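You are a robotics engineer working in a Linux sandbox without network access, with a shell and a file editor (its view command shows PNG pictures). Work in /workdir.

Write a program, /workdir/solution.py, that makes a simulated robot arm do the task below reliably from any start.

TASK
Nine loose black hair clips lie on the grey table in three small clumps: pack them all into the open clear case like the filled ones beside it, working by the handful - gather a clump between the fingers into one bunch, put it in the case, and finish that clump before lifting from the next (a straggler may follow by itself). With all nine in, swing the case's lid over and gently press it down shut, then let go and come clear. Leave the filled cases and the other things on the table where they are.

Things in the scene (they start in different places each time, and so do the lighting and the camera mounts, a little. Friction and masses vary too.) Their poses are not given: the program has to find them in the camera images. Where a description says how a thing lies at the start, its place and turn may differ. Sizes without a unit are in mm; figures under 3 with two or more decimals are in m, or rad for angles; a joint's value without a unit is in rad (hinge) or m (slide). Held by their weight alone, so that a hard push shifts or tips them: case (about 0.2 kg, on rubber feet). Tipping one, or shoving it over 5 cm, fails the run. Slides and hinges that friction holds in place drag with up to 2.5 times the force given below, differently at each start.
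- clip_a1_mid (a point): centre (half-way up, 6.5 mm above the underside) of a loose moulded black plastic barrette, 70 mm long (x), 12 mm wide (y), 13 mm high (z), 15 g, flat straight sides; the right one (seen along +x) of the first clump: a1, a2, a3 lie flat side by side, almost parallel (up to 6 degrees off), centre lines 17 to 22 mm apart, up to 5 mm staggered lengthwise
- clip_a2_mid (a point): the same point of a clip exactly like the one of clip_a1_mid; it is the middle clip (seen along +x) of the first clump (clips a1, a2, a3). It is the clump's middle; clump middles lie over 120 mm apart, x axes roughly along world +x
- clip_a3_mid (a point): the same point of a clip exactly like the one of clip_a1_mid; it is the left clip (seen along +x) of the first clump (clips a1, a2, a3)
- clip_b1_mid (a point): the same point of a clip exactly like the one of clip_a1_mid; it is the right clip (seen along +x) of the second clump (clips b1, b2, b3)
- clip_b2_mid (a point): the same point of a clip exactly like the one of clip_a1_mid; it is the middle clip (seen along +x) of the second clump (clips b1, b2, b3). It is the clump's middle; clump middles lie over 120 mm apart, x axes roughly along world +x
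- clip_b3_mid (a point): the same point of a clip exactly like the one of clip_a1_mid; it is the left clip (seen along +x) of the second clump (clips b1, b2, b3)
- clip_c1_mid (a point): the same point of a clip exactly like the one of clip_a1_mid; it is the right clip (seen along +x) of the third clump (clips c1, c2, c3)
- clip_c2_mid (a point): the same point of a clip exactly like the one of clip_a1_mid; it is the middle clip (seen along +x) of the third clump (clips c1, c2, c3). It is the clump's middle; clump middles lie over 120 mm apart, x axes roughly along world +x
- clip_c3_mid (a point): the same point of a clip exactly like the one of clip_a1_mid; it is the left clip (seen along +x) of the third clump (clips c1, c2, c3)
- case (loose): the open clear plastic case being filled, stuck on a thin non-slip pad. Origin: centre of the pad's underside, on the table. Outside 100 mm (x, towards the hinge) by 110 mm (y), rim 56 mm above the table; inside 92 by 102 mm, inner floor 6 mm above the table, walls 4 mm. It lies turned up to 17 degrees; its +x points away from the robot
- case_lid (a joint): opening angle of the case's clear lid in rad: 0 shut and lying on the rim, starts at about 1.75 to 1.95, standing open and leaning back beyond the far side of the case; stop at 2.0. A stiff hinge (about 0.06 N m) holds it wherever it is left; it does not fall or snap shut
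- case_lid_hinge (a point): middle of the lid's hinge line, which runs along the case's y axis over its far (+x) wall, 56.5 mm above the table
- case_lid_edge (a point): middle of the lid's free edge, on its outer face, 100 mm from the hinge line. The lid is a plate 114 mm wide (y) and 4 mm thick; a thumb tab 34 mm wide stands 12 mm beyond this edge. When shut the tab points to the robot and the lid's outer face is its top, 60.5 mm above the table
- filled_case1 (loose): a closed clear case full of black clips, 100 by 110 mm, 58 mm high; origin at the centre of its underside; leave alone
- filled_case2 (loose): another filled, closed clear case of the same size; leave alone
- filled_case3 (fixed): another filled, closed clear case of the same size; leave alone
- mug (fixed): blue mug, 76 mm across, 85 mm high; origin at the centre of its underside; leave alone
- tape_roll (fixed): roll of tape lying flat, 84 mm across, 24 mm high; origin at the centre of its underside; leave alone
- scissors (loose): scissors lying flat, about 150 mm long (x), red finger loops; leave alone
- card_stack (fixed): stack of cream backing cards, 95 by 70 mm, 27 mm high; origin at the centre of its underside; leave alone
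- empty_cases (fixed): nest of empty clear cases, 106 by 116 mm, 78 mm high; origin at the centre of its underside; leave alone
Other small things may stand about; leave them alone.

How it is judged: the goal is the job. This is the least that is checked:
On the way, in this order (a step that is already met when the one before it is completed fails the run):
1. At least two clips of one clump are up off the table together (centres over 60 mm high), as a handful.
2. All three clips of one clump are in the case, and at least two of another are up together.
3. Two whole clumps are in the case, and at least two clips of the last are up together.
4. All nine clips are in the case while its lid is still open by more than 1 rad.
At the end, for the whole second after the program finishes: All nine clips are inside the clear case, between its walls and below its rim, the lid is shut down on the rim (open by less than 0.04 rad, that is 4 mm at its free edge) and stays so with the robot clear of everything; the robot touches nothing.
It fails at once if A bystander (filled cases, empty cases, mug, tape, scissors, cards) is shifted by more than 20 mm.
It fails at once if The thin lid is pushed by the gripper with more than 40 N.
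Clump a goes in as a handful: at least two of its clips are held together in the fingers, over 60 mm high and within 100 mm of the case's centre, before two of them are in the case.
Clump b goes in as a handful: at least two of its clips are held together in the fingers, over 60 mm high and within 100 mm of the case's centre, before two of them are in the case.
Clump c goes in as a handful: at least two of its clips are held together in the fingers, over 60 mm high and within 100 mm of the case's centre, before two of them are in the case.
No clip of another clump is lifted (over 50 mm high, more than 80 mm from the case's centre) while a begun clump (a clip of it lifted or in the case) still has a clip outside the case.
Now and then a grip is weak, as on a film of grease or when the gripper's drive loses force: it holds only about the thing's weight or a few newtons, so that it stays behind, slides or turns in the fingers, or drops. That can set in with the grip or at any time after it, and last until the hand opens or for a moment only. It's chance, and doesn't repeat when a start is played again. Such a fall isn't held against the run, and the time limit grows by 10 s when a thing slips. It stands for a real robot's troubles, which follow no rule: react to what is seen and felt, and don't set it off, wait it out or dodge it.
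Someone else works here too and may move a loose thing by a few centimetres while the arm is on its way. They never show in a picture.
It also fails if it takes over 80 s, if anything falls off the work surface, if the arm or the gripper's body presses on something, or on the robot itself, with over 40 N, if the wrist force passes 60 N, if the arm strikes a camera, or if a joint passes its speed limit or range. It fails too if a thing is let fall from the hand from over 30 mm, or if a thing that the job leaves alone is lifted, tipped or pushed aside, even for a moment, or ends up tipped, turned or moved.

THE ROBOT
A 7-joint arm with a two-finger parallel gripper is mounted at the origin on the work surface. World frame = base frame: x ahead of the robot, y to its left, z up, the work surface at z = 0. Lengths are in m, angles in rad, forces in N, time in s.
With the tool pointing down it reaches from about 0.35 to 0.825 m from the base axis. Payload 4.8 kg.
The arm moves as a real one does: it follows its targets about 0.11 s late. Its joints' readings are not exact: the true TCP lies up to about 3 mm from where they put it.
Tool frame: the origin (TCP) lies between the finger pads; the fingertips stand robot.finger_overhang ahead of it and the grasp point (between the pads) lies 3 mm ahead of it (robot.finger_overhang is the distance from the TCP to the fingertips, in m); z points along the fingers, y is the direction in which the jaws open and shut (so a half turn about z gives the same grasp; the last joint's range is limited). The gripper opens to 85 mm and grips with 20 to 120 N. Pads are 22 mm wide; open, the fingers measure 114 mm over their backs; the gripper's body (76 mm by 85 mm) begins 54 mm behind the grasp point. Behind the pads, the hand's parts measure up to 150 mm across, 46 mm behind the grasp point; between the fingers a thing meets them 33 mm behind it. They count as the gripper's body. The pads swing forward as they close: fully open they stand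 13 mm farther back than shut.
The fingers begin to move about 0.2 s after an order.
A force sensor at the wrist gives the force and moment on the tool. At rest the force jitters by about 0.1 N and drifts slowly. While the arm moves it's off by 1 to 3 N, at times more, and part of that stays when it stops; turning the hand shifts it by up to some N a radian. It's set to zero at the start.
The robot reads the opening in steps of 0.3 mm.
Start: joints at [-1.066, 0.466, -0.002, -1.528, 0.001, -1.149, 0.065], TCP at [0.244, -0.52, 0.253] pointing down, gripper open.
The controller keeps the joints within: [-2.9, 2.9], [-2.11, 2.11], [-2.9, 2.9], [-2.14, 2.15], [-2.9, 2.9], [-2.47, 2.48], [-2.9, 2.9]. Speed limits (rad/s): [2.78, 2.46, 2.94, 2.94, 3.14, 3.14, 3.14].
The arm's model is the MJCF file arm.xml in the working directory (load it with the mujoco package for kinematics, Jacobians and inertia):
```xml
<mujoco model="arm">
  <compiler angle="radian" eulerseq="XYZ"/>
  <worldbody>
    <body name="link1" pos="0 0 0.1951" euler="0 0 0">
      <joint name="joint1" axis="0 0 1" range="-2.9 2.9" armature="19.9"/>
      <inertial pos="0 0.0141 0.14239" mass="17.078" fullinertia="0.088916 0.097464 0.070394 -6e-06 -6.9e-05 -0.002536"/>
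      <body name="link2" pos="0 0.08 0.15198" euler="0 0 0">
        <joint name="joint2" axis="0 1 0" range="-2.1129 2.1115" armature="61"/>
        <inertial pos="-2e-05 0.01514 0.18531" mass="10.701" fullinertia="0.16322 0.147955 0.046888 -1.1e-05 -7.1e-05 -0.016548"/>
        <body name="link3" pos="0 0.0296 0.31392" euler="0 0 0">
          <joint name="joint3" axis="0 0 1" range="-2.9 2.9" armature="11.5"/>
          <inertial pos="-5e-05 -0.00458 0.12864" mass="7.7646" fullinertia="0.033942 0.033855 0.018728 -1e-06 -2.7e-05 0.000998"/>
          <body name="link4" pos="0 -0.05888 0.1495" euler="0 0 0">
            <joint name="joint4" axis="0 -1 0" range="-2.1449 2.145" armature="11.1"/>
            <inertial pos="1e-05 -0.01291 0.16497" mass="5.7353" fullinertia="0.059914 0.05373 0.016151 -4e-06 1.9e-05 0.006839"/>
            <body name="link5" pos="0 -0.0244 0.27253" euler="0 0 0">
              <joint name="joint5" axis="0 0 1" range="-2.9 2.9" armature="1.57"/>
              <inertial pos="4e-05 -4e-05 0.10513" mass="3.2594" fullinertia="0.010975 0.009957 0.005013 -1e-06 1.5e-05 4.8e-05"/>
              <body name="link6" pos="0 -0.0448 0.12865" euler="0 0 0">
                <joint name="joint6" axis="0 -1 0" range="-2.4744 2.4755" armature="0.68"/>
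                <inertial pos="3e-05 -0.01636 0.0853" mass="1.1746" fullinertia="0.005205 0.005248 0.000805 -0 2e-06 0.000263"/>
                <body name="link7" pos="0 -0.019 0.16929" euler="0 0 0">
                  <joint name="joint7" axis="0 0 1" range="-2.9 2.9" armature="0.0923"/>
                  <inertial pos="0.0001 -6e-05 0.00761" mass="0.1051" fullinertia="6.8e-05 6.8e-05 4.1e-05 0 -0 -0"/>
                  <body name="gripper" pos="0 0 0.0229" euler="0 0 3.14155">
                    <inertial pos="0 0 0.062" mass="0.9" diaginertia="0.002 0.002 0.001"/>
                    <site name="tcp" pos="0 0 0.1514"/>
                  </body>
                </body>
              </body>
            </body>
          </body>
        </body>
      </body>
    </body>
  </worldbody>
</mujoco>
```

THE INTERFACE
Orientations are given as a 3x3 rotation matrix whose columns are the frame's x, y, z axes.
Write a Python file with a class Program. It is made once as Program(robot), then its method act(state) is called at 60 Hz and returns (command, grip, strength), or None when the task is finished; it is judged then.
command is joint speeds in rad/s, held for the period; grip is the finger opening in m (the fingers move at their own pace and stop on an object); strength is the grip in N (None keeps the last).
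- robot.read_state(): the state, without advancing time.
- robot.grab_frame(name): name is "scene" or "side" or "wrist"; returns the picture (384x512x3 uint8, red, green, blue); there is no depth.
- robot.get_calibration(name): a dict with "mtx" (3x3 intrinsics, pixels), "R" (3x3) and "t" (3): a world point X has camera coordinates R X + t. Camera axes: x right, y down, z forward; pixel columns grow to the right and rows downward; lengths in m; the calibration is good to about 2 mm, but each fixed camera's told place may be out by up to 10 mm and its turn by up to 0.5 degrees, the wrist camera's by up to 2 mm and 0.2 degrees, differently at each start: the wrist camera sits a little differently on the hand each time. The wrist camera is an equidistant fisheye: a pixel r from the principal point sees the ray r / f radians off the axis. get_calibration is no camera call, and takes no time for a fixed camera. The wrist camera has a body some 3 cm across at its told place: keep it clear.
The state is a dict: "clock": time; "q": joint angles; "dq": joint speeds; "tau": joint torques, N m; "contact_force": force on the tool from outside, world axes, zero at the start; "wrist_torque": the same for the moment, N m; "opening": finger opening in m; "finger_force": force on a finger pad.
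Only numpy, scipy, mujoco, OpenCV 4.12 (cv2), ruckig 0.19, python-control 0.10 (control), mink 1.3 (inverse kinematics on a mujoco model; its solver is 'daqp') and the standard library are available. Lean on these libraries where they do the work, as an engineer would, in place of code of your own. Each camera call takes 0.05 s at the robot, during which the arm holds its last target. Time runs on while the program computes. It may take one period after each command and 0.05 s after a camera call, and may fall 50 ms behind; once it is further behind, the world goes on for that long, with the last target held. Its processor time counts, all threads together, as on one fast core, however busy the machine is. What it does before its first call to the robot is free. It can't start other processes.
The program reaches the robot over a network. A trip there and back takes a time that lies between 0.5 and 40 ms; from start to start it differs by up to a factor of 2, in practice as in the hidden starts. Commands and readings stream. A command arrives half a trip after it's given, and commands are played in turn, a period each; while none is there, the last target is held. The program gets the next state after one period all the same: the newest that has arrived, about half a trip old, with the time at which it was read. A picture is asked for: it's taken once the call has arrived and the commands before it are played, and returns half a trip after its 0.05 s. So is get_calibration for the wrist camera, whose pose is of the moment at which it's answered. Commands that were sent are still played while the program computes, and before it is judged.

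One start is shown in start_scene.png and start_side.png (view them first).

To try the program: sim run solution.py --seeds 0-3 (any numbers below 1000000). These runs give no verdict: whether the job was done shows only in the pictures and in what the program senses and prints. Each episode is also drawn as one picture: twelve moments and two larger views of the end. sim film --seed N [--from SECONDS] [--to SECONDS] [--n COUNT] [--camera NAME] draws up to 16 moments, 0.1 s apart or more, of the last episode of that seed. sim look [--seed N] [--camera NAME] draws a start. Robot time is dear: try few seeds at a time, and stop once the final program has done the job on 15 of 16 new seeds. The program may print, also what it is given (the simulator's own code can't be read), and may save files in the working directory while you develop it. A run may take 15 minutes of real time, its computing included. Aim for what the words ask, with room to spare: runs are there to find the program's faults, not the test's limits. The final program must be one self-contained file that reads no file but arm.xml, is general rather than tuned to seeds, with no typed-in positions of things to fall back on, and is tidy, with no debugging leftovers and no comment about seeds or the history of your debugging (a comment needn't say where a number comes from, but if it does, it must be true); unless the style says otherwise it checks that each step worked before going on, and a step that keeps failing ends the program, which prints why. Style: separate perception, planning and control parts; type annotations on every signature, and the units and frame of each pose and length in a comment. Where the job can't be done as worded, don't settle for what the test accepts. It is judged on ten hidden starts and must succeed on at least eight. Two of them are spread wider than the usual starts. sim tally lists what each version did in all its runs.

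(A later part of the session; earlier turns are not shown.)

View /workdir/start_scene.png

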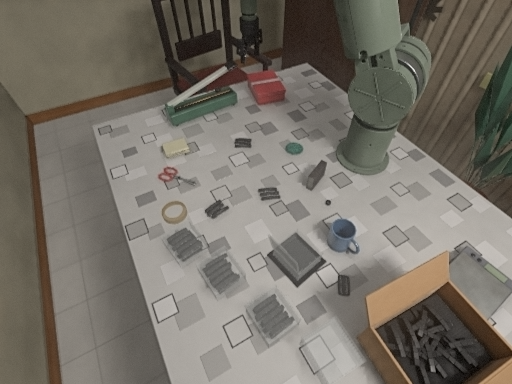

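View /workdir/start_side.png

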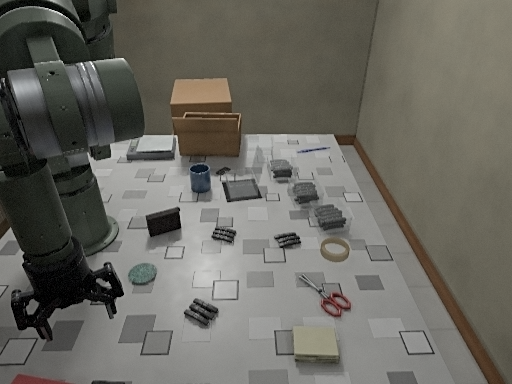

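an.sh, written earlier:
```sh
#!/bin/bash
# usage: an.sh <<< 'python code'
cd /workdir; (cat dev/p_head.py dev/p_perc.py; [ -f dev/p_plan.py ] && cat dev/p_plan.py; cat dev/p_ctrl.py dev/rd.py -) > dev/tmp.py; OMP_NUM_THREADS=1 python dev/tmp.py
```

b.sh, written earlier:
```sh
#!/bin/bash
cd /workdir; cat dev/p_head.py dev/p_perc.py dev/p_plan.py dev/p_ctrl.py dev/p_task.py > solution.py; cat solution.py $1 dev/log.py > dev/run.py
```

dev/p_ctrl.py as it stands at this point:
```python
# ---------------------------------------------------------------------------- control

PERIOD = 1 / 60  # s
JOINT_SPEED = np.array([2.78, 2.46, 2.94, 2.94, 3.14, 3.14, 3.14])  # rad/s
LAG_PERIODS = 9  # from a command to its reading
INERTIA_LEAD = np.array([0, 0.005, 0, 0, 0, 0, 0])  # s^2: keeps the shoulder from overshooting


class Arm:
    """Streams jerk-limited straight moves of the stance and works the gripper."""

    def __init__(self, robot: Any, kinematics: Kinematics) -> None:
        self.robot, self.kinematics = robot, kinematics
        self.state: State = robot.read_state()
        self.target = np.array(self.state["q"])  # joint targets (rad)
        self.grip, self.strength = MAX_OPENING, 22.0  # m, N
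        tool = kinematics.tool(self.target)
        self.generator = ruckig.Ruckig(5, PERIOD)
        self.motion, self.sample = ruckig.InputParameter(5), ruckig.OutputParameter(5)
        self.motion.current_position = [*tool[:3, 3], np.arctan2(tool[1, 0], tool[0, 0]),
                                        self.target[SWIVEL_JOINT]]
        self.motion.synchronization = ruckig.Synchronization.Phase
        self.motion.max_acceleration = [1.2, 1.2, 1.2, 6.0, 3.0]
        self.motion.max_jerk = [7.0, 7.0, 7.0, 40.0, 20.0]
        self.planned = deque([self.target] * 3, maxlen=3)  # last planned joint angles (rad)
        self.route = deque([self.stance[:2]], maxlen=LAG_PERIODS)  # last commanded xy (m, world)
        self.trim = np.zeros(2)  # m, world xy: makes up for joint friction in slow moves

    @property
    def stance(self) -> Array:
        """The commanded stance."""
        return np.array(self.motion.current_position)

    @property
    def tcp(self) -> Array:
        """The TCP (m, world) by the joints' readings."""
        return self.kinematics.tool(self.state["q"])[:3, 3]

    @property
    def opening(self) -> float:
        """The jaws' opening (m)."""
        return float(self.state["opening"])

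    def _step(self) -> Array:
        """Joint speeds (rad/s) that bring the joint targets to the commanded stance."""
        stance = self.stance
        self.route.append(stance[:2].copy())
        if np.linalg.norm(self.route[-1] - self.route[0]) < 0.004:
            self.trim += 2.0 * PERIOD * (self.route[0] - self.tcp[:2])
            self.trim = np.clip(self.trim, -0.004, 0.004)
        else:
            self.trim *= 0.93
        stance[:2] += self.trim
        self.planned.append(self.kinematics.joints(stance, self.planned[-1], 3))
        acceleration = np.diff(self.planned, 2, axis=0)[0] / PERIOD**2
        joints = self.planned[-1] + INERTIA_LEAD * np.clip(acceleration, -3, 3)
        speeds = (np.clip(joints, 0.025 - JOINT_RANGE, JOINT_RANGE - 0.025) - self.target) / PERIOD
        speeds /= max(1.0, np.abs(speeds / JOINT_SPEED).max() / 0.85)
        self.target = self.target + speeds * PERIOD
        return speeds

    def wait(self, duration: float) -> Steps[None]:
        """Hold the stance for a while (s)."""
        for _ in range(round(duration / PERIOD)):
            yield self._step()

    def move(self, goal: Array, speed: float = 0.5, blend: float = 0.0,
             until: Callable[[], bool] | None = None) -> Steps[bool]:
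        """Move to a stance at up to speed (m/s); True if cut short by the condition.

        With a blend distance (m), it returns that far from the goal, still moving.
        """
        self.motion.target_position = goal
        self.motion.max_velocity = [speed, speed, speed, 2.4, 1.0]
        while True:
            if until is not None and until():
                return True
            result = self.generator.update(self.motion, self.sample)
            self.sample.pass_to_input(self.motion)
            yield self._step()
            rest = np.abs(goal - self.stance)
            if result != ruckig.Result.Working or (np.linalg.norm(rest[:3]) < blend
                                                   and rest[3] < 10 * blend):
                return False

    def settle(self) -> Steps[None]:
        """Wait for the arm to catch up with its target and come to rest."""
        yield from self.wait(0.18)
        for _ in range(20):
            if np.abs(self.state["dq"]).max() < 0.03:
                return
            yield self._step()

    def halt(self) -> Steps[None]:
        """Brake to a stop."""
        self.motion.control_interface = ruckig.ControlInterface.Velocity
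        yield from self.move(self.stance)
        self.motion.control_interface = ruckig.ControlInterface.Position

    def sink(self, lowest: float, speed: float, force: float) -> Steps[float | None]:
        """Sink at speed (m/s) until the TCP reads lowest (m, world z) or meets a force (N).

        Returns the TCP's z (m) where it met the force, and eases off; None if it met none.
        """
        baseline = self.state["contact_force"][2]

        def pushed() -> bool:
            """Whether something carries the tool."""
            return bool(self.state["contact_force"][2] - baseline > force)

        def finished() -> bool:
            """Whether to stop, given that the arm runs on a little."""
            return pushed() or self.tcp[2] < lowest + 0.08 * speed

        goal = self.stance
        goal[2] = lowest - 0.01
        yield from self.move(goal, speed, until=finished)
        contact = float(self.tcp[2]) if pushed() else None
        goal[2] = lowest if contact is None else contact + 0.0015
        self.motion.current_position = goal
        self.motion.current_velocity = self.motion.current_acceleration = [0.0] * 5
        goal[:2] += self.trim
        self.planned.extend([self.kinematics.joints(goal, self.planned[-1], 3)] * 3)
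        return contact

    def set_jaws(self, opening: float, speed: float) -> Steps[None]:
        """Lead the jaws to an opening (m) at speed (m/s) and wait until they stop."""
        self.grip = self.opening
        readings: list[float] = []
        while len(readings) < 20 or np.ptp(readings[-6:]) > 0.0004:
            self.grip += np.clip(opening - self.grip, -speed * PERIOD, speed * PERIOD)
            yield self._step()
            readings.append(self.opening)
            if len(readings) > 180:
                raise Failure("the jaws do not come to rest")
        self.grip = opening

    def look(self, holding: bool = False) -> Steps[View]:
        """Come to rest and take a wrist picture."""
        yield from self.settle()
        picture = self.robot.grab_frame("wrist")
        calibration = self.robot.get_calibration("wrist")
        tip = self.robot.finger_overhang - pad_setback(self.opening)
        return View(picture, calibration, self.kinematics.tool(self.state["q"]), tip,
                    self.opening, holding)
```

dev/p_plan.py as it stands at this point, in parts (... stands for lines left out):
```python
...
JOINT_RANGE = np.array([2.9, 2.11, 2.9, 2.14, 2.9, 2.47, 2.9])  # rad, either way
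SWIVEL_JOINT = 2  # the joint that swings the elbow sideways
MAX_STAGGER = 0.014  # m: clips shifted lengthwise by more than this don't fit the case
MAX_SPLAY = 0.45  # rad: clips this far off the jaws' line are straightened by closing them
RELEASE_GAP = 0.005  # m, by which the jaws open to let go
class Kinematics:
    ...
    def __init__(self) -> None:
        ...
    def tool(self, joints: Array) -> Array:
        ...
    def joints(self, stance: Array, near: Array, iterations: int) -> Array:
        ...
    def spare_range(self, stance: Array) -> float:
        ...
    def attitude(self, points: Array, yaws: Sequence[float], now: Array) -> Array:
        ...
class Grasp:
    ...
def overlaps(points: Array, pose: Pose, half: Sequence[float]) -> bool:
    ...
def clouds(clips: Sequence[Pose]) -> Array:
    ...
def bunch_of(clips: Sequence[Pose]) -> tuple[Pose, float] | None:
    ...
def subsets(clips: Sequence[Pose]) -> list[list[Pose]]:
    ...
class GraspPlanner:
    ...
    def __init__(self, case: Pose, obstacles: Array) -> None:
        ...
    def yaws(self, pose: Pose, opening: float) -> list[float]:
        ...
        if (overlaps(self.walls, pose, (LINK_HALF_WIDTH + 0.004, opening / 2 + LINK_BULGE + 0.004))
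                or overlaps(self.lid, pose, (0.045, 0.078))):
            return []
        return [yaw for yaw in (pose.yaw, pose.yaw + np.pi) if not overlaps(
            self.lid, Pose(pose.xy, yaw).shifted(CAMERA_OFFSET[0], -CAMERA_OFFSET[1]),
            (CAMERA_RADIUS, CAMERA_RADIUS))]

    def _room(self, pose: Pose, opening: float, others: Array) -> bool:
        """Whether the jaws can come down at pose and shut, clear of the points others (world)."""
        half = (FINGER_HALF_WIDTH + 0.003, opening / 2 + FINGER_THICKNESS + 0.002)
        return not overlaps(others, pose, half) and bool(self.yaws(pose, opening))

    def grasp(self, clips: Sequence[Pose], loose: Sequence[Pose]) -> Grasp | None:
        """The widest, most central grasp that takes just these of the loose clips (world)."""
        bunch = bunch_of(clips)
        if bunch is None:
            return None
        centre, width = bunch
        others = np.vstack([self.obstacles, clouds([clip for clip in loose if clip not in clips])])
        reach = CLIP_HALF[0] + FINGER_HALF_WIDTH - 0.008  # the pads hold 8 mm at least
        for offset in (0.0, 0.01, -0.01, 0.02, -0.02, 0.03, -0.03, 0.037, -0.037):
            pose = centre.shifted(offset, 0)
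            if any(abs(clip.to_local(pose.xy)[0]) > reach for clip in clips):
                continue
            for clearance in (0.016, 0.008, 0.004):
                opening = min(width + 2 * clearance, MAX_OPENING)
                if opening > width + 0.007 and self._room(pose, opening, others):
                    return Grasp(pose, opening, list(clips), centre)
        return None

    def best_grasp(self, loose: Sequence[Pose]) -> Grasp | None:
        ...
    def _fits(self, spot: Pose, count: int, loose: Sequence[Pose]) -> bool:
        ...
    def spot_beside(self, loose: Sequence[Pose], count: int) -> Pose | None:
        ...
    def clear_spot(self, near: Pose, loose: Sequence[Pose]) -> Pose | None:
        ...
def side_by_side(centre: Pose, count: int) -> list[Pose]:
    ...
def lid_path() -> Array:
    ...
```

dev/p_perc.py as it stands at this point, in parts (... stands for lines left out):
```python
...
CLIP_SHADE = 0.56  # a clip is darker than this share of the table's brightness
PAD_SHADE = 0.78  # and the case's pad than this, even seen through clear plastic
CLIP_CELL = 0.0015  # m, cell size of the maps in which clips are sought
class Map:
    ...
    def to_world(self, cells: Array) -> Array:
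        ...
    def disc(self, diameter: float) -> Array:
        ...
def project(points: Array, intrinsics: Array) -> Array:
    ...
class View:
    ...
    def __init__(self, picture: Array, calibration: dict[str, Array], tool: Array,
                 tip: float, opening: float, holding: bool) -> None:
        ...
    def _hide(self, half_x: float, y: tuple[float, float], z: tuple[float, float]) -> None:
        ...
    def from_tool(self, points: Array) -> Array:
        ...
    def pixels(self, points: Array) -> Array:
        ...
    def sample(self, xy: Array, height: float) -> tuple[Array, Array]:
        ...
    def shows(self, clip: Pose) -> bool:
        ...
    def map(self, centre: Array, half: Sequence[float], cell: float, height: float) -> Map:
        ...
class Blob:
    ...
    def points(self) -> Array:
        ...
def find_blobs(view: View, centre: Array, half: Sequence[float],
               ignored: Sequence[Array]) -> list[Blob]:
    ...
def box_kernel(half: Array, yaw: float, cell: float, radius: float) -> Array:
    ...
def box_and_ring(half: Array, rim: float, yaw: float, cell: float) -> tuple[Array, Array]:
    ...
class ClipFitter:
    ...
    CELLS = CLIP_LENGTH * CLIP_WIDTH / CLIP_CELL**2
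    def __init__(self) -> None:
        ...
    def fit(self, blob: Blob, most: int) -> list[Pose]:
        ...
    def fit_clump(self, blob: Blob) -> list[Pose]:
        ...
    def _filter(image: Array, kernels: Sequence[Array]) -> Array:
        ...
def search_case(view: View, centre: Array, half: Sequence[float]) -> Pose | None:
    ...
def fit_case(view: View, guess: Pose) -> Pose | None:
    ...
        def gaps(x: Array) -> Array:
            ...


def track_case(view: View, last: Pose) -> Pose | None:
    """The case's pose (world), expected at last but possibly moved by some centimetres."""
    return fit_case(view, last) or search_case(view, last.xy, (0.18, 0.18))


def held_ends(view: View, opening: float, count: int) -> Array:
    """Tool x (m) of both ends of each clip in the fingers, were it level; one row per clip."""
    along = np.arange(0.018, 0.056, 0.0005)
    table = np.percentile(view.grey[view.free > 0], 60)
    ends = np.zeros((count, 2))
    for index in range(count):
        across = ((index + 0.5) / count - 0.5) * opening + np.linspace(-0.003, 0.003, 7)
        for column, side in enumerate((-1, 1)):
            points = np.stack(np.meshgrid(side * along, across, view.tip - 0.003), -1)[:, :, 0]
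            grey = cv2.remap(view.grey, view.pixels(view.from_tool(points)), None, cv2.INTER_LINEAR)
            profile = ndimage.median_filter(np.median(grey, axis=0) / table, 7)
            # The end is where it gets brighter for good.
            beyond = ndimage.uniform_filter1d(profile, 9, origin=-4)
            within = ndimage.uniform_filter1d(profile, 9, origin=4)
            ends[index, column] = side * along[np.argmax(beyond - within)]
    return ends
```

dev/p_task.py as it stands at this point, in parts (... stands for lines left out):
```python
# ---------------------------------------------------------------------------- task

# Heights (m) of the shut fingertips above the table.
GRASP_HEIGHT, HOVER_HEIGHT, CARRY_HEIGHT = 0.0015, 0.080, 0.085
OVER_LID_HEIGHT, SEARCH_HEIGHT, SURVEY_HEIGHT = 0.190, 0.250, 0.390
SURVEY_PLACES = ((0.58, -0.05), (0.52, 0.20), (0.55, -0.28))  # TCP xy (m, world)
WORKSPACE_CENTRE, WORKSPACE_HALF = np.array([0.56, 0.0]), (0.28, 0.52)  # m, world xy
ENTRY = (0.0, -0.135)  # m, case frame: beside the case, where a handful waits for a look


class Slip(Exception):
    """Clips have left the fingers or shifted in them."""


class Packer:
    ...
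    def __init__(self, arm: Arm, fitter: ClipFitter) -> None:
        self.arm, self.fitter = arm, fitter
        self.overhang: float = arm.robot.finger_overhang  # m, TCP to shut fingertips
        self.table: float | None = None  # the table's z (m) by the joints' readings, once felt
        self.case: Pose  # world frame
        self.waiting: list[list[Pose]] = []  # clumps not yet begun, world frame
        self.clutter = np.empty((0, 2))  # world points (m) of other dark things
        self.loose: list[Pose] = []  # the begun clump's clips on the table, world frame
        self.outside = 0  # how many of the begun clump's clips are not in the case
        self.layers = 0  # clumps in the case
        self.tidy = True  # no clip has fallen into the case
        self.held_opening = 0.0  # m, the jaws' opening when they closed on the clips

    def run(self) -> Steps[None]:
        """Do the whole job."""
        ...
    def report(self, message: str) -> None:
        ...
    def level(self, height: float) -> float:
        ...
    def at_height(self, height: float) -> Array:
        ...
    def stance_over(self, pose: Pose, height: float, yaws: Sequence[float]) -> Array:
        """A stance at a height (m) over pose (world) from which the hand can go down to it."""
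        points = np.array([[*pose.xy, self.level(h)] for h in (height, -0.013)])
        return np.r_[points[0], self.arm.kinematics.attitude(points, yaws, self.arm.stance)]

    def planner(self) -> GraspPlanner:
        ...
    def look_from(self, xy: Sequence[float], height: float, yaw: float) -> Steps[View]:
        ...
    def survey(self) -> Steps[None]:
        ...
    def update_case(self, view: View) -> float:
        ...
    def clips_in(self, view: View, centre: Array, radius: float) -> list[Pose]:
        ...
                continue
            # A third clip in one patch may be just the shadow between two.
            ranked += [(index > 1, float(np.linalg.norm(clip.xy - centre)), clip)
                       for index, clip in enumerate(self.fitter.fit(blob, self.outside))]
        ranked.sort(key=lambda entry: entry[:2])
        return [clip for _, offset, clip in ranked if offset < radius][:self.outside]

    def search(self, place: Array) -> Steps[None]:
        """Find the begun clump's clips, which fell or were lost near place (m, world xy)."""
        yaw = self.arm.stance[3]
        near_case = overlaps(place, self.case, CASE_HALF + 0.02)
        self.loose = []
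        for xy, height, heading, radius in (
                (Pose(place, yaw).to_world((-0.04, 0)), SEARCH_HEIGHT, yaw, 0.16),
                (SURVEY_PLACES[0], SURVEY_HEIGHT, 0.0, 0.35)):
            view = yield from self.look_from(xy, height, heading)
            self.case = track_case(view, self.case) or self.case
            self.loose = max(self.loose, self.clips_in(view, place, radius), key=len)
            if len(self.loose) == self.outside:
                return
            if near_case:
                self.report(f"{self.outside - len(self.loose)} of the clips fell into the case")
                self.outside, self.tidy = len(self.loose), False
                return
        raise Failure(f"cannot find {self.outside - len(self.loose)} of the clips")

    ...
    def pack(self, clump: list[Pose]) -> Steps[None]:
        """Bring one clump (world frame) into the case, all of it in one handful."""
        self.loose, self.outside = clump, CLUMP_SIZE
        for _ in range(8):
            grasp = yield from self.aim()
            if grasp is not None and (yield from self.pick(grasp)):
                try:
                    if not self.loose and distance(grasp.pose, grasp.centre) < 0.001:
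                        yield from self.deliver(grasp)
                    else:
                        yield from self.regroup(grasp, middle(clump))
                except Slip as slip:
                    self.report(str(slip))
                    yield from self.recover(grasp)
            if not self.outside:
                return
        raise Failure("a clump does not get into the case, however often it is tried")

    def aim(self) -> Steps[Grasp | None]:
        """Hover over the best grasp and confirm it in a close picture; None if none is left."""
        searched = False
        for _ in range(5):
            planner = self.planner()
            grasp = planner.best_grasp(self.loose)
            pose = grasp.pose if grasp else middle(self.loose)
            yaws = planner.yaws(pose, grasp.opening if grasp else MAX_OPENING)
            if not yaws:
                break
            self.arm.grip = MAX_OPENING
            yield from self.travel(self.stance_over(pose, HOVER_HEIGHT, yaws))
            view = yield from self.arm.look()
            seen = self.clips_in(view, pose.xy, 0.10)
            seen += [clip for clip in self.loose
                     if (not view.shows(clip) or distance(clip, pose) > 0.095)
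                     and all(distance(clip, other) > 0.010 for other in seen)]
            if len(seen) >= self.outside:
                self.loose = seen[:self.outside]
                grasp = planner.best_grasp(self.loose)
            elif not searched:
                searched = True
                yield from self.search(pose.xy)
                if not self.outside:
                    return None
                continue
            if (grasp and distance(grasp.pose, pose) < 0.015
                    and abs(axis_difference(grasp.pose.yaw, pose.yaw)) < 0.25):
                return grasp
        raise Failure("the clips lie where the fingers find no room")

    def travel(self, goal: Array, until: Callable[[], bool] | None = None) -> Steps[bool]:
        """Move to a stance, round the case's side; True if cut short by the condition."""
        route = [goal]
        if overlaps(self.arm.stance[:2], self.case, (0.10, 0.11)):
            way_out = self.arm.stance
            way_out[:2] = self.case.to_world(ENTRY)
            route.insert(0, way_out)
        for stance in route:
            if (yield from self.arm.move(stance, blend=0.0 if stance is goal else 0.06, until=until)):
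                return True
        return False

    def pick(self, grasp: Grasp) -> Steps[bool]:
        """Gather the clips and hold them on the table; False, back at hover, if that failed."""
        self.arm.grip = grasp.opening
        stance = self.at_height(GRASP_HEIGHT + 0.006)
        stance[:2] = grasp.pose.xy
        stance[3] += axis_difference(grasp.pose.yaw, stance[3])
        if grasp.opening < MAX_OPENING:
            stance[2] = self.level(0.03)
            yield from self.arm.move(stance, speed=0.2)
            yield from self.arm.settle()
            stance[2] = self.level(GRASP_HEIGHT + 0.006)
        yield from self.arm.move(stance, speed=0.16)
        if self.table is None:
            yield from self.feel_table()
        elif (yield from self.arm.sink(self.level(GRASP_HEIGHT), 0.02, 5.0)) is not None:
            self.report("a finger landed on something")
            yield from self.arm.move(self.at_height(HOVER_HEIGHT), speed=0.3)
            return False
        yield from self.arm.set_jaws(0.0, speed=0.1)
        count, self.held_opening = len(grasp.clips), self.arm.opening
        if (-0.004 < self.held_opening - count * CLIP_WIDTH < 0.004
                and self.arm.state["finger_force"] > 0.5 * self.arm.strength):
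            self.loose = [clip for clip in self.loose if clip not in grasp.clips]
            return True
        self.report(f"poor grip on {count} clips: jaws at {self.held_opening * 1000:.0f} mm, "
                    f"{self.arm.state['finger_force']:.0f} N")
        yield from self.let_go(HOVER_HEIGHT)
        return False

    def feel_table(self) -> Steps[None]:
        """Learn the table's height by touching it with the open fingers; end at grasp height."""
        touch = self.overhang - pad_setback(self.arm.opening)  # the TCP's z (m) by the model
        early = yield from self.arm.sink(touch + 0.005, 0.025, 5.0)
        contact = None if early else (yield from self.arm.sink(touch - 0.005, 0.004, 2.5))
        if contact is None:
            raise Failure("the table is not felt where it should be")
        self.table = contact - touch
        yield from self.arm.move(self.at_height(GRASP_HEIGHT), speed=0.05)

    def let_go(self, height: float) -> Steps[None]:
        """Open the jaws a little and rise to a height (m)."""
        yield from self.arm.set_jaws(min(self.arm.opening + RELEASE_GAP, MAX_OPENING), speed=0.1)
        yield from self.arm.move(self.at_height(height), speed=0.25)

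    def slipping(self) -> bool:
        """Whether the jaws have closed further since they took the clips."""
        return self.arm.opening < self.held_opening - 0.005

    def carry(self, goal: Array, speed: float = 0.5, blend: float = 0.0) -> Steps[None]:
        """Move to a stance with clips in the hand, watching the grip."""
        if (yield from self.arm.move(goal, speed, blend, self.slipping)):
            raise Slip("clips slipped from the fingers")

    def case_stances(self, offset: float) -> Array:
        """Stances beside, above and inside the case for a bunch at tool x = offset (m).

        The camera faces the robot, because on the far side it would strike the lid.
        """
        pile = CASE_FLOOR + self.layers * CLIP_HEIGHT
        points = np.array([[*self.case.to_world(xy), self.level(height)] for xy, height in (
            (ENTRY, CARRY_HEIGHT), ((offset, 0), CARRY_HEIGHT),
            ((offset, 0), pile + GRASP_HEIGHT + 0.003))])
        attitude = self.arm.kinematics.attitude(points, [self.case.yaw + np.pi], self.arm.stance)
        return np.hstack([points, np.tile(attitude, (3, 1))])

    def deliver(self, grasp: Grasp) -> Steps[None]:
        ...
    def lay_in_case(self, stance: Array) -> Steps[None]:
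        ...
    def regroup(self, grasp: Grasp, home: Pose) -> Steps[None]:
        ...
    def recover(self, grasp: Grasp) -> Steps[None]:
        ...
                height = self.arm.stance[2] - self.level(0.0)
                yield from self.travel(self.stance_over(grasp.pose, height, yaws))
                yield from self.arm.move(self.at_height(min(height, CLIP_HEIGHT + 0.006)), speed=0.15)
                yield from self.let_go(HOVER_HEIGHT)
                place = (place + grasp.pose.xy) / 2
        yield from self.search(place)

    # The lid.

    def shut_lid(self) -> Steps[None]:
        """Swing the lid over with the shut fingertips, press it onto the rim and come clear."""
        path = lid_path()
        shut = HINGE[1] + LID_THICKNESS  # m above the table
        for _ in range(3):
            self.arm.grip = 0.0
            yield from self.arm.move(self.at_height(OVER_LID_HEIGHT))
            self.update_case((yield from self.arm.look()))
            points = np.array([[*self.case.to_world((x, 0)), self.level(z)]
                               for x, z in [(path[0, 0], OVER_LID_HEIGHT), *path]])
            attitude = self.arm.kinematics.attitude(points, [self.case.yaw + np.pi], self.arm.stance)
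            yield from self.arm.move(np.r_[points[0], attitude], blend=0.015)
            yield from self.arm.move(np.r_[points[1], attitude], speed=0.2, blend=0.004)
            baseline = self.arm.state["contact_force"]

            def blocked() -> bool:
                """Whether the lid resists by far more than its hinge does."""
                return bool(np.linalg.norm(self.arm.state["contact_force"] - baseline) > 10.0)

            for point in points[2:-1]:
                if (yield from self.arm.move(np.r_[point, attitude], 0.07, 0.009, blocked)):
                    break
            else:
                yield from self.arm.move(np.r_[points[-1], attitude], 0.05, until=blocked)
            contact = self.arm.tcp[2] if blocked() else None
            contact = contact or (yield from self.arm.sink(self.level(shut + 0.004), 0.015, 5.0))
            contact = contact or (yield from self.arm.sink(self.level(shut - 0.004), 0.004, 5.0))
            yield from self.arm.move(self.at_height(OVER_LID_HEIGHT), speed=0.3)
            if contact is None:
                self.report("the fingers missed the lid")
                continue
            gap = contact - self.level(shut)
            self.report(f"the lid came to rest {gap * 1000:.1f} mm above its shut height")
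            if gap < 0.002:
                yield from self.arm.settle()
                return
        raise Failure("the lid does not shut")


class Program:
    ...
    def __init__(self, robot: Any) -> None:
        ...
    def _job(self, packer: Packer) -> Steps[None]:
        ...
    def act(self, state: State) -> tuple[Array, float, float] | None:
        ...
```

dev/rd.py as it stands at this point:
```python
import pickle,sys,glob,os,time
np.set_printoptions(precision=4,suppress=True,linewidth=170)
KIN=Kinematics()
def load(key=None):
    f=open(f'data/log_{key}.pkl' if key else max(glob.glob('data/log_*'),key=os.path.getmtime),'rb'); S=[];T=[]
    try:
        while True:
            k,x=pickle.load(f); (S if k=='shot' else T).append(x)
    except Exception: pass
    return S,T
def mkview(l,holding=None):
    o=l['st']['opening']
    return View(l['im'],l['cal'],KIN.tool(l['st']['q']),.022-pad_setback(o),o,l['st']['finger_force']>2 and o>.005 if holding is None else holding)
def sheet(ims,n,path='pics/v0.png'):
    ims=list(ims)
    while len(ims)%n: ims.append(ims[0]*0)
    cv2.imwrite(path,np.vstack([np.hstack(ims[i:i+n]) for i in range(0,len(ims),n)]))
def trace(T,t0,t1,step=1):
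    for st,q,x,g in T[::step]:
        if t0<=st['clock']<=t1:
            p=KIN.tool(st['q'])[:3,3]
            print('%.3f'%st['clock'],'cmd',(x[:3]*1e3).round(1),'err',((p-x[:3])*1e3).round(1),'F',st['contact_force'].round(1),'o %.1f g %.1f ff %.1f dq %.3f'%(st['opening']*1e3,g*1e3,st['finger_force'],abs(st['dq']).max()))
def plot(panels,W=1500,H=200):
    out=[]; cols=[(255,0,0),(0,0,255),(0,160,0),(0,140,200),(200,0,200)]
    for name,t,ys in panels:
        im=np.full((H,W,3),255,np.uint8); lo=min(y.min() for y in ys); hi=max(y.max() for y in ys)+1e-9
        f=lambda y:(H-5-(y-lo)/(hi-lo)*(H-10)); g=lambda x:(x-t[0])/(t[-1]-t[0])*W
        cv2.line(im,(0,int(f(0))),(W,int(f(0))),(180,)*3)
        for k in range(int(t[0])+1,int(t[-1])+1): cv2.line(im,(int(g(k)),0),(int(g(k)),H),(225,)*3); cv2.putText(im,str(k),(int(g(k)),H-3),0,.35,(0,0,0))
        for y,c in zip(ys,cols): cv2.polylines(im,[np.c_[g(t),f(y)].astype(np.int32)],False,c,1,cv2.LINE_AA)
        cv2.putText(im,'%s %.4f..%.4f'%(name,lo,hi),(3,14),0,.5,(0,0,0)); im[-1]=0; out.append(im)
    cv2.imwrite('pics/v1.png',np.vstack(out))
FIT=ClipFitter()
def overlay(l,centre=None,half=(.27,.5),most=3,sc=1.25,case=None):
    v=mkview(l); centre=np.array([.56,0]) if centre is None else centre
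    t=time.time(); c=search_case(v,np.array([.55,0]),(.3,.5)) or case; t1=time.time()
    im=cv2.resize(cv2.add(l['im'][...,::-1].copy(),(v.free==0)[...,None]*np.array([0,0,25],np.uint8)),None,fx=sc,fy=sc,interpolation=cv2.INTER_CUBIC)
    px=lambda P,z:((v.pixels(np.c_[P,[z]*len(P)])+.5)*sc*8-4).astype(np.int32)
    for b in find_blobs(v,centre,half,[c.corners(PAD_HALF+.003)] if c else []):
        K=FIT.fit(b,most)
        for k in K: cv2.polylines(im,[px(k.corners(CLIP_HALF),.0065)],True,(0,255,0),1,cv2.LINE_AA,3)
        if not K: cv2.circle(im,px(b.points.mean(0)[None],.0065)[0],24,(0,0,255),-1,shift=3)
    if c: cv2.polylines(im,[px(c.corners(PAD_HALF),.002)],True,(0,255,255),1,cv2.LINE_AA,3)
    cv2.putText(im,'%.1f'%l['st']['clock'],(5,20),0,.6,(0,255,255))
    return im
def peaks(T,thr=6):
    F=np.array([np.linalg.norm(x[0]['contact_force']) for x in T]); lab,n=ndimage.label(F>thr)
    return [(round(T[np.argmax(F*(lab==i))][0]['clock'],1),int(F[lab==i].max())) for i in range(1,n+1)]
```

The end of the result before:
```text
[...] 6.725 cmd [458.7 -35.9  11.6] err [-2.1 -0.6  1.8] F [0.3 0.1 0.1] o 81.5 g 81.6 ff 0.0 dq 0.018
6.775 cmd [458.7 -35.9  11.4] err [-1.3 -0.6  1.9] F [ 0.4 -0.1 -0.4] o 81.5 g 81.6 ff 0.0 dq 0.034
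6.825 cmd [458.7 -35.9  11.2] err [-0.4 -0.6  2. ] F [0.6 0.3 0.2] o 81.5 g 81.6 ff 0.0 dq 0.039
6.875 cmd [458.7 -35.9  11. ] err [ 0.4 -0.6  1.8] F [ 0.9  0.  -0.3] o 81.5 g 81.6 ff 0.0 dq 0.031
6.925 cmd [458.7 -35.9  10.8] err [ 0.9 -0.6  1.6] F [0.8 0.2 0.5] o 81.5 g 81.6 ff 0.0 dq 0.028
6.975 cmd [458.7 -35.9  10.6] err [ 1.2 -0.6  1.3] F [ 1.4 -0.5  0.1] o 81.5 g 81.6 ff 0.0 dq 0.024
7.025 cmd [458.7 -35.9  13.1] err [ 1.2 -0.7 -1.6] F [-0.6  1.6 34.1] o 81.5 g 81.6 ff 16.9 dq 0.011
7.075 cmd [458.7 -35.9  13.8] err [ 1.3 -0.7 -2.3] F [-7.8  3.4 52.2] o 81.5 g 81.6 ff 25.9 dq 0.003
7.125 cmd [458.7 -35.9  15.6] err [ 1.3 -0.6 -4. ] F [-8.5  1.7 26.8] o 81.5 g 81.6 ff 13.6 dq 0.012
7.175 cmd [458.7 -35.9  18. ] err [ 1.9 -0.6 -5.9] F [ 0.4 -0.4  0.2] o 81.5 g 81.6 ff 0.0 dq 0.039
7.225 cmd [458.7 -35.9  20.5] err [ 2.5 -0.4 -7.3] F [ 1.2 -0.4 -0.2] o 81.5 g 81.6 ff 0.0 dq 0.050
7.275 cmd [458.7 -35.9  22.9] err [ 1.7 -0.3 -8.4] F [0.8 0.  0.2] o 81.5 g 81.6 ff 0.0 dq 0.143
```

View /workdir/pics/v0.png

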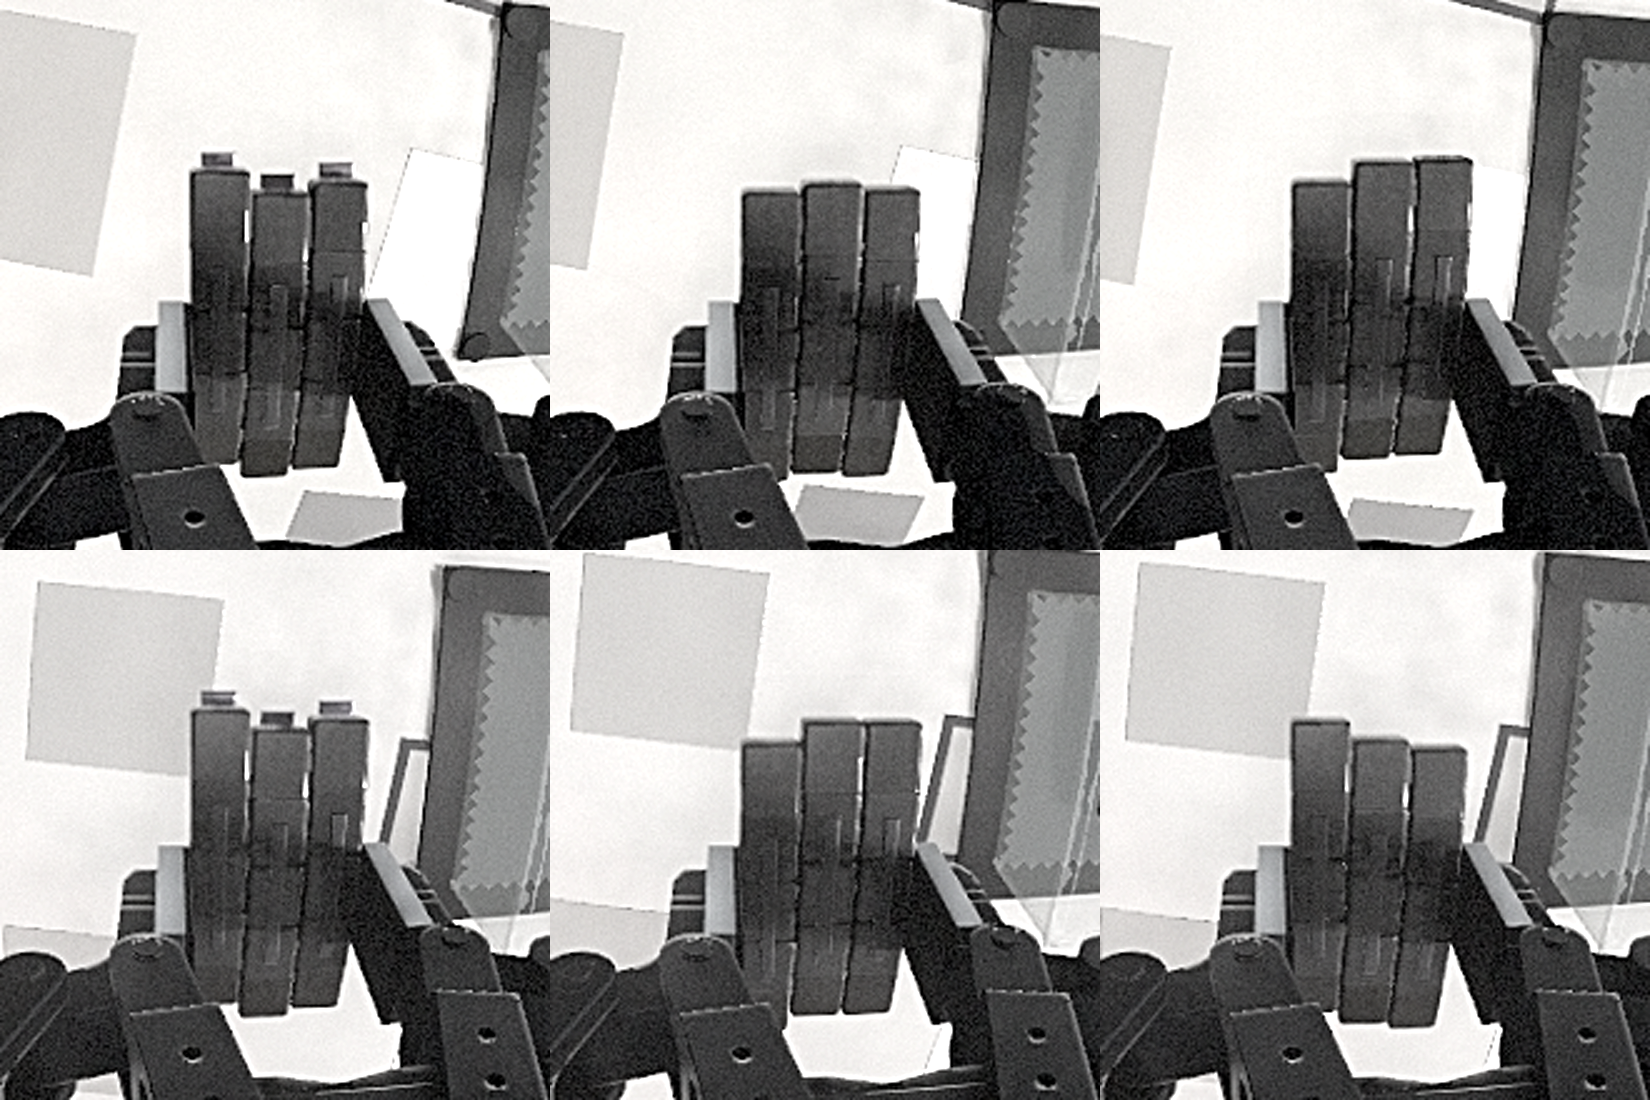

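```bash
cd /workdir && python - <<'E'
def sub(s,a,b):
    assert a in s,a
    return s.replace(a,b)
def between(s,a,b,new):
    i=s.index(a); j=s.index(b,i); return s[:i]+new+s[j:]
s=open('dev/p_ctrl.py').read()
s=between(s,"        self.route = deque","\n    @property","")
s=between(s,"        stance = self.stance\n        self.route","        acceleration =","        self.planned.append(self.kinematics.joints(self.stance, self.planned[-1], 3))\n")
s=sub(s,"LAG_PERIODS = 9  # from a command to its reading\n","")
s=sub(s,"        goal[:2] += self.trim\n","")
s=sub(s,"0.08 * speed","0.1 * speed")
s=sub(s,"MAX_OPENING, 22.0","MAX_OPENING, 20.0")
s=between(s,"    def set_jaws","    def look",'''    def set_jaws(self, opening: float, speed: float,
                 until: Callable[[], bool] | None = None) -> Steps[bool]:
        """Lead the jaws to an opening (m) at speed (m/s) until they stop; True if cut short."""
        self.grip = self.opening
        readings: list[float] = []
        while len(readings) < 22 or np.ptp(readings[-6:]) > 0.0004:
            if until is not None and until():
                self.grip = self.opening
                return True
            self.grip += np.clip(opening - self.grip, -speed * PERIOD, speed * PERIOD)
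            yield self._step()
            readings.append(self.opening)
            if len(readings) > 240:
                raise Failure("the jaws do not come to rest")
        self.grip = opening
        return False

    def force_rise(self, force: float) -> Callable[[], bool]:
        """A test of whether the upward force on the tool has grown by force (N) since now."""
        baseline = self.state["contact_force"][2]
        return lambda: bool(self.state["contact_force"][2] - baseline > force)

''')
s=between(s,'''        baseline = self.state["contact_force"][2]

        def pushed''',"        def finished","        pushed = self.force_rise(force)\n\n")
open('dev/p_ctrl.py','w').write(s)

s=open('dev/p_plan.py').read()
s=sub(s,'''            for clearance in (0.016, 0.008, 0.004):
                opening = min(width + 2 * clearance, MAX_OPENING)
''','''            for clearance in (MAX_OPENING, 0.016, 0.008):
                opening = min(width + clearance, MAX_OPENING)
''')
s=sub(s,'''    def _room(''','''    def passes_lid(self, start: Array, end: Array, opening: float) -> bool:
        """Whether the hand, at any yaw, could graze the lid from start to end (m, world xy)."""
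        radius = np.hypot(opening / 2 + LINK_BULGE, LINK_HALF_WIDTH) + 0.012
        return bool(spatial.distance.cdist(np.linspace(start, end, 30), self.lid).min() < radius)

    def _room(''')
open('dev/p_plan.py','w').write(s)

s=open('dev/p_perc.py').read()
s=s[:s.index('def held_ends')]+'''def held_end(view: View, across: float, side: int) -> float | None:
    """Tool x (m) of the end, on side -1 or 1, of a level clip held at tool y = across (m)."""
    along = side * np.arange(0.016, 0.058, 0.0005)
    grid = np.meshgrid(along, across + np.linspace(-0.003, 0.003, 7), view.tip - 0.003)
    pixels = view.pixels(view.from_tool(np.stack(grid, -1)[:, :, 0]))
    profile = np.median(cv2.remap(view.grey, pixels, None, cv2.INTER_LINEAR), axis=0)
    rise = ndimage.gaussian_filter1d(ndimage.median_filter(profile, 5), 2.0, order=1)
    rise /= np.percentile(view.grey[view.free > 0], 60)
    if rise.max() < 0.02:
        return None
    return float(along[np.argmax(rise > 0.5 * rise.max()) + 2 - (np.argmax(rise > 0.5 * rise.max()) > len(along) - 3) * 2])


def held_offset(view: View, opening: float, count: int) -> float | None:
    """Tool x (m) of the middle of the bunch in the fingers; None if it is gone or askew."""
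    rows = ((np.arange(count) + 0.5) / count - 0.5) * opening
    near = [held_end(view, across, 1) for across in rows]
    far = held_end(view, rows[1], -1) if count == CLUMP_SIZE else None
    print("   ends", near, far)
    if None in near or np.abs(np.subtract(near, CLIP_HALF[0] + 0.003)).max() > 0.013:
        return None
    if far is not None and abs(near[1] - far - CLIP_LENGTH - 0.003) > 0.009:
        return None
    return (max(near) + min(near)) / 2 - CLIP_HALF[0] - 0.001


'''
s=between(s,"    return float(along[np.argmax(rise > 0.5","\n\n\ndef held_offset",'''    first = np.argmax(rise > 0.5 * rise.max())  # marks on the table lie beyond the clip's end
    return float(along[first + np.argmax(rise[first:first + 5])])''')
open('dev/p_perc.py','w').write(s)

s=open('dev/p_task.py').read()
s=sub(s,"(0.0, -0.135)","(0.0, -0.15)")
s=sub(s,"(height, -0.013)","(height, -0.006)")
s=sub(s,'''        self.held_opening = 0.0  # m, the jaws' opening when they closed on the clips
''','''        self.held_opening = 0.0  # m, the jaws' opening when they closed on the clips
        self.held_height = 0.0  # m, the shut fingertips above the held clips' undersides
        self.regrasped = False  # the begun clump was put back once for sitting askew
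''')
s=between(s,"    def search(","    # Clips.",'''    def search(self, places: Sequence[Array]) -> Steps[None]:
        """Find the begun clump's clips, which were lost near these places (m, world xy)."""
        centre, yaw = np.mean(places, axis=0), self.arm.stance[3]
        radius = 0.15 + float(np.linalg.norm(places[0] - centre))
        self.loose = []
        for xy, height, heading, reach in (
                (Pose(centre, yaw).to_world((-0.04, 0)), SEARCH_HEIGHT, yaw, radius),
                (SURVEY_PLACES[0], SURVEY_HEIGHT, 0.0, radius + 0.15)):
            view = yield from self.look_from(xy, height, heading)
            self.case = track_case(view, self.case) or self.case
            self.loose = max(self.loose, self.clips_in(view, centre, reach), key=len)
            if len(self.loose) == self.outside:
                return
        missing = self.outside - len(self.loose)
        if not overlaps(np.array(places), self.case, CASE_HALF + 0.03):
            raise Failure(f"cannot find {missing} of the clips")
        self.report(f"{missing} of the clips fell over the case and are not on the table")
        self.outside, self.tidy = len(self.loose), False

''')
s=sub(s,"self.loose, self.outside = clump, CLUMP_SIZE","self.loose, self.outside, self.regrasped = clump, CLUMP_SIZE, False")
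s=sub(s,"self.search(pose.xy)","self.search([pose.xy])")
s=between(s,"    def travel(","    def let_go",'''    def travel(self, goal: Array, until: Callable[[], bool] | None = None) -> Steps[bool]:
        """Move to a stance, out by the case's side and over the lid if it is in the way.

        True if cut short by the condition.
        """
        start, over = self.arm.stance, self.level(OVER_LID_HEIGHT)
        route = []
        if start[2] < over and overlaps(start[:2], self.case, CASE_HALF):
            start[:2] = self.case.to_world(ENTRY)
            route.append((start, 0.04))
        if self.planner().passes_lid(start[:2], goal[:2], max(self.arm.grip, self.arm.opening)):
            route += [(np.r_[start[:2], max(start[2], over), start[3:]], 0.015),
                      (np.r_[goal[:2], over, goal[3:]], 0.015)]
        for stance, blend in [*route, (goal, 0.0)]:
            if (yield from self.arm.move(stance, blend=blend, until=until)):
                return True
        return False

    def pick(self, grasp: Grasp) -> Steps[bool]:
        """Gather the clips and hold them on the table; False, back at hover, if that failed."""
        self.arm.grip = grasp.opening
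        stance = self.at_height(GRASP_HEIGHT + 0.007)
        stance[:2] = grasp.pose.xy
        stance[3] += axis_difference(grasp.pose.yaw, stance[3])
        if grasp.opening < MAX_OPENING:  # a tight spot: line up before coming down
            yield from self.arm.move(np.r_[stance[:2], self.level(0.022), stance[3:]], speed=0.15)
            yield from self.arm.wait(0.5)
        yield from self.arm.move(stance, speed=0.13 if grasp.opening == MAX_OPENING else 0.03)
        if self.table is None:
            yield from self.feel_table()
        if (yield from self.arm.sink(self.level(GRASP_HEIGHT), 0.015, 5.0)) is not None:
            self.report("a finger landed on something")
            yield from self.arm.move(self.at_height(HOVER_HEIGHT), speed=0.3)
            return False
        yield from self.arm.set_jaws(0.0, speed=0.08)
        count, self.held_opening = len(grasp.clips), self.arm.opening
        self.held_height = self.arm.tcp[2] - self.level(0.0)
        if (abs(self.held_opening - count * CLIP_WIDTH) < 0.004
                and self.arm.state["finger_force"] > 0.5 * self.arm.strength):
            self.loose = [clip for clip in self.loose if clip not in grasp.clips]
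            return True
        self.report(f"poor grip on {count} clips: jaws at {self.held_opening * 1000:.0f} mm, "
                    f"{self.arm.state['finger_force']:.0f} N")
        yield from self.let_go(HOVER_HEIGHT)
        return False

    def feel_table(self) -> Steps[None]:
        """Learn the table's height, then rise to just above grasp height.

        The pads swing down as the jaws close, which touches far more gently than the arm can.
        """
        opening = self.arm.grip
        yield from self.arm.sink(self.overhang - pad_setback(opening) + 0.008, 0.025, 5.0)
        yield from self.arm.settle()
        if not (yield from self.arm.set_jaws(0.040, 0.03, until=self.arm.force_rise(2.0))):
            raise Failure("the table is not felt where it should be")
        self.table = self.arm.tcp[2] - self.overhang + pad_setback(self.arm.opening)
        self.report(f"the table is felt at z = {self.table * 1000:.1f} mm")
        self.arm.grip = opening
        yield from self.arm.move(self.at_height(GRASP_HEIGHT + 0.005), speed=0.05)
        yield from self.arm.settle()

''')
s=sub(s,"self.at_height(height), speed=0.25)","self.at_height(height), speed=0.15)")
s=between(s,"    def case_stances","    # The lid.",'''    def carry_to(self, goal: Array) -> Steps[None]:
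        """Lift the held clips and take them to a stance, watching the grip."""
        yield from self.carry(self.at_height(CARRY_HEIGHT), speed=0.25, blend=0.02)
        if (yield from self.travel(goal, self.slipping)):
            raise Slip("clips slipped from the fingers")

    def case_stances(self, offset: float) -> Array:
        """Stances beside, above and inside the case for a bunch at tool x = offset (m).

        The camera faces the robot, because on the far side it would strike the lid.
        """
        release = CASE_FLOOR + self.layers * CLIP_HEIGHT + self.held_height + RELEASE_HEIGHT
        points = np.array([[*self.case.to_world(xy), self.level(height)] for xy, height in (
            (ENTRY, CARRY_HEIGHT), ((offset, 0), CARRY_HEIGHT), ((offset, 0), release))])
        attitude = self.arm.kinematics.attitude(points, [self.case.yaw + np.pi], self.arm.stance)
        return np.hstack([points, np.tile(attitude, (3, 1))])

    def deliver(self, count: int) -> Steps[None]:
        """Carry the count held clips to the case and lay them on the pile."""
        yield from self.carry_to(self.case_stances(0.0)[0])
        view = yield from self.arm.look(holding=True)
        self.update_case(view)
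        offset = held_offset(view, self.arm.opening, count)
        if offset is None and not self.regrasped:
            self.regrasped = True
            raise Slip("the clips do not sit right in the fingers")
        for _ in range(3):
            yield from self.carry(self.case_stances(offset or 0.0)[1], speed=0.3)
            if self.update_case((yield from self.arm.look(holding=True))) < 0.008:
                break
        else:
            raise Failure("the case does not stay put")
        yield from self.lay_in_case(self.case_stances(offset or 0.0)[2])
        self.outside = 0
        self.report(f"clump {self.layers + 1} is in the case")

    def lay_in_case(self, stance: Array) -> Steps[None]:
        """Lower the held clips to a stance in the case, or onto what is in the way, and let go."""
        near = stance.copy()
        near[2] += 0.007 if self.tidy else 0.017
        yield from self.carry(near, speed=0.08)
        yield from self.arm.wait(0.1)
        if (yield from self.arm.sink(stance[2], TOUCH_SPEED, 3.0)) is not None:
            self.report("the clips met the pile early")
            self.tidy = False
        yield from self.let_go(CARRY_HEIGHT)

    def regroup(self, grasp: Grasp, home: Pose) -> Steps[None]:
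        """Lay the held clips beside the loose ones, or else in the clear near home (world)."""
        planner, count = self.planner(), len(grasp.clips)
        spot = planner.spot_beside(self.loose, count) or planner.clear_spot(home, self.loose)
        if spot is None:
            raise Failure("there is no room to gather the clips")
        self.report(f"moving {count} of the clips to {spot.xy.round(3)}")
        offset = Pose(self.arm.tcp[:2], self.arm.stance[3]).to_local(grasp.centre.xy)[0]
        goal = self.stance_over(spot, CARRY_HEIGHT, planner.yaws(spot, self.held_opening))
        goal[:2] = Pose(spot.xy, goal[3]).to_world((-offset, 0))
        yield from self.carry_to(goal)
        yield from self.carry(self.at_height(self.held_height + 0.012), speed=0.12)
        yield from self.arm.sink(self.level(self.held_height + RELEASE_HEIGHT), 0.015, 3.0)
        yield from self.let_go(HOVER_HEIGHT)
        self.loose += side_by_side(spot, count)

    def recover(self, grasp: Grasp) -> Steps[None]:
        """After a slip: put down what is still held and find all the clips again."""
        places = [self.arm.tcp[:2]]
        yield from self.arm.halt()
        yield from self.arm.set_jaws(0.0, speed=1.0)
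        if self.arm.opening > CLIP_WIDTH / 2:
            self.held_opening = 0.0
            if overlaps(self.arm.stance[:2], self.case, CASE_HALF):
                self.tidy = False
                if self.arm.stance[2] > self.level(CASE_RIM + 0.01):
                    yield from self.arm.move(self.case_stances(0.0)[1], speed=0.3)
                yield from self.lay_in_case(self.case_stances(0.0)[2])
            else:
                low = self.level(CLIP_HEIGHT + 0.006)
                if np.linalg.norm(self.arm.stance[:2] - grasp.pose.xy) > 0.02:
                    yaws = self.planner().yaws(grasp.pose, grasp.opening)
                    yield from self.arm.move(self.at_height(CARRY_HEIGHT), speed=0.25)
                    yield from self.travel(self.stance_over(grasp.pose, CARRY_HEIGHT, yaws))
                yield from self.arm.move(np.r_[self.arm.stance[:2], low, self.arm.stance[3:]], 0.12)
                yield from self.let_go(HOVER_HEIGHT)
                places.append(grasp.pose.xy)
        yield from self.search(places)

''')
s=sub(s,"yield from self.deliver(grasp)","yield from self.deliver(len(grasp.clips))")
s=sub(s,"self.level(shut - 0.004), 0.004, 5.0","self.level(shut - 0.004), TOUCH_SPEED, 5.0")
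s=sub(s,"SURVEY_PLACES = ","RELEASE_HEIGHT = 0.003  # m, of the clips above what they are laid on\nTOUCH_SPEED = 0.004  # m/s: the arm is heavy and stiff, so it must meet things slowly\nSURVEY_PLACES = ")
open('dev/p_task.py','w').write(s)
E
cat >> dev/rd.py <<'E'
def recent(n): return [os.path.basename(f)[4:-4] for f in sorted(glob.glob('data/log_*'),key=os.path.getmtime)[-n:]]
E
dev/b.sh; sim run dev/run.py --seeds 5-8; dev/an.sh <<'E'
for k in recent(4):
    S,T=load(k); print(k,peaks(T,8))
E
```

```text
seed 5: ran (49.61 s, 1.89 s of it while the program computed)
  peaks (forces smoothed over 0.04 s; joint_speed as a share of its limit): {'wrist_N': 32.41, 'joint_speed': 0.72}
  printed:
    data/log_0.4724.pkl
      1.6 s: case at [0.478 0.214], clumps at [ 0.577 -0.104], [0.584 0.071], [ 0.688 -0.038]
      6.3 s: the table is felt at z = 1.8 mm
      8.4 s: moving 3 of the clips to [0.572 0.033]
       ends [0.04150000000000002, 0.03850000000000002, 0.03650000000000002] -0.03800000000000002
     23.5 s: clump 1 is in the case
     27.3 s: a finger landed on something
     30.2 s: a finger landed on something
     33.1 s: a finger landed on something
     36.0 s: a finger landed on something
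     38.9 s: a finger landed on something
     41.8 s: a finger landed on something
     44.7 s: a finger landed on something
     47.6 s: a finger landed on something
     48.3 s: giving up: a clump does not get into the case, however often it is tried
seed 6: ran (47.99 s, 0.86 s of it while the program computed)
  peaks (forces smoothed over 0.04 s; joint_speed as a share of its limit): {'wrist_N': 23.96, 'joint_speed': 0.67}
  printed:
    data/log_0.4360.pkl
      1.6 s: case at [0.497 0.115], clumps at [ 0.543 -0.109], [ 0.566 -0.208], [ 0.614 -0.294]
      6.3 s: the table is felt at z = 1.6 mm
       ends [0.03500000000000002, 0.03750000000000002, 0.03750000000000002] -0.03550000000000002
     16.2 s: clump 1 is in the case
       ends [0.03600000000000002, 0.03650000000000002, 0.03650000000000002] -0.03800000000000002
     27.9 s: clump 2 is in the case
       ends [0.034000000000000016, 0.03800000000000002, 0.03500000000000002] -0.03650000000000002
     39.3 s: clump 3 is in the case
     46.5 s: the lid came to rest 0.4 mm above its shut height
     46.7 s: all clips are packed and the lid is shut
seed 7: ran (10.01 s, 0.97 s of it while the program computed)
  peaks (forces smoothed over 0.04 s; joint_speed as a share of its limit): {'wrist_N': 31.7, 'joint_speed': 0.54}
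  printed:
    data/log_0.4462.pkl
      1.6 s: case at [0.432 0.228], clumps at [ 0.453 -0.011], [ 0.511 -0.268], [ 0.572 -0.078]
      6.7 s: the table is felt at z = 1.3 mm
      8.7 s: giving up: the arm cannot reach [0.411 0.08  0.108]
seed 8: ran (12.52 s, 0.88 s of it while the program computed)
  peaks (forces smoothed over 0.04 s; joint_speed as a share of its limit): {'wrist_N': 29.15, 'joint_speed': 0.69}; upsets: ['case was moved 16 mm at 3.6 s']
  printed:
    data/log_0.4296.pkl
      1.6 s: case at [0.497 0.263], clumps at [0.492 0.093], [ 0.574 -0.3  ], [ 0.634 -0.067]
      6.6 s: the table is felt at z = 1.4 mm
     11.2 s: giving up: lost sight of the case
seed 5 drawn, picture: /workdir/pics/film_11_5.png
seed 6 drawn, picture: /workdir/pics/film_11_6.png
seed 7 drawn, picture: /workdir/pics/film_11_7.png
seed 8 drawn, picture: /workdir/pics/film_11_8.png
4 run
0.4462 [(6.7, 36)]
0.4296 [(6.7, 32)]
0.4360 [(6.4, 26), (20.7, 11), (32.3, 8), (45.7, 10)]
0.4724 [(6.4, 8), (27.4, 31), (30.3, 39), (33.1, 32), (36.0, 34), (39.0, 37), (41.8, 37), (44.8, 31), (47.7, 37)]
```

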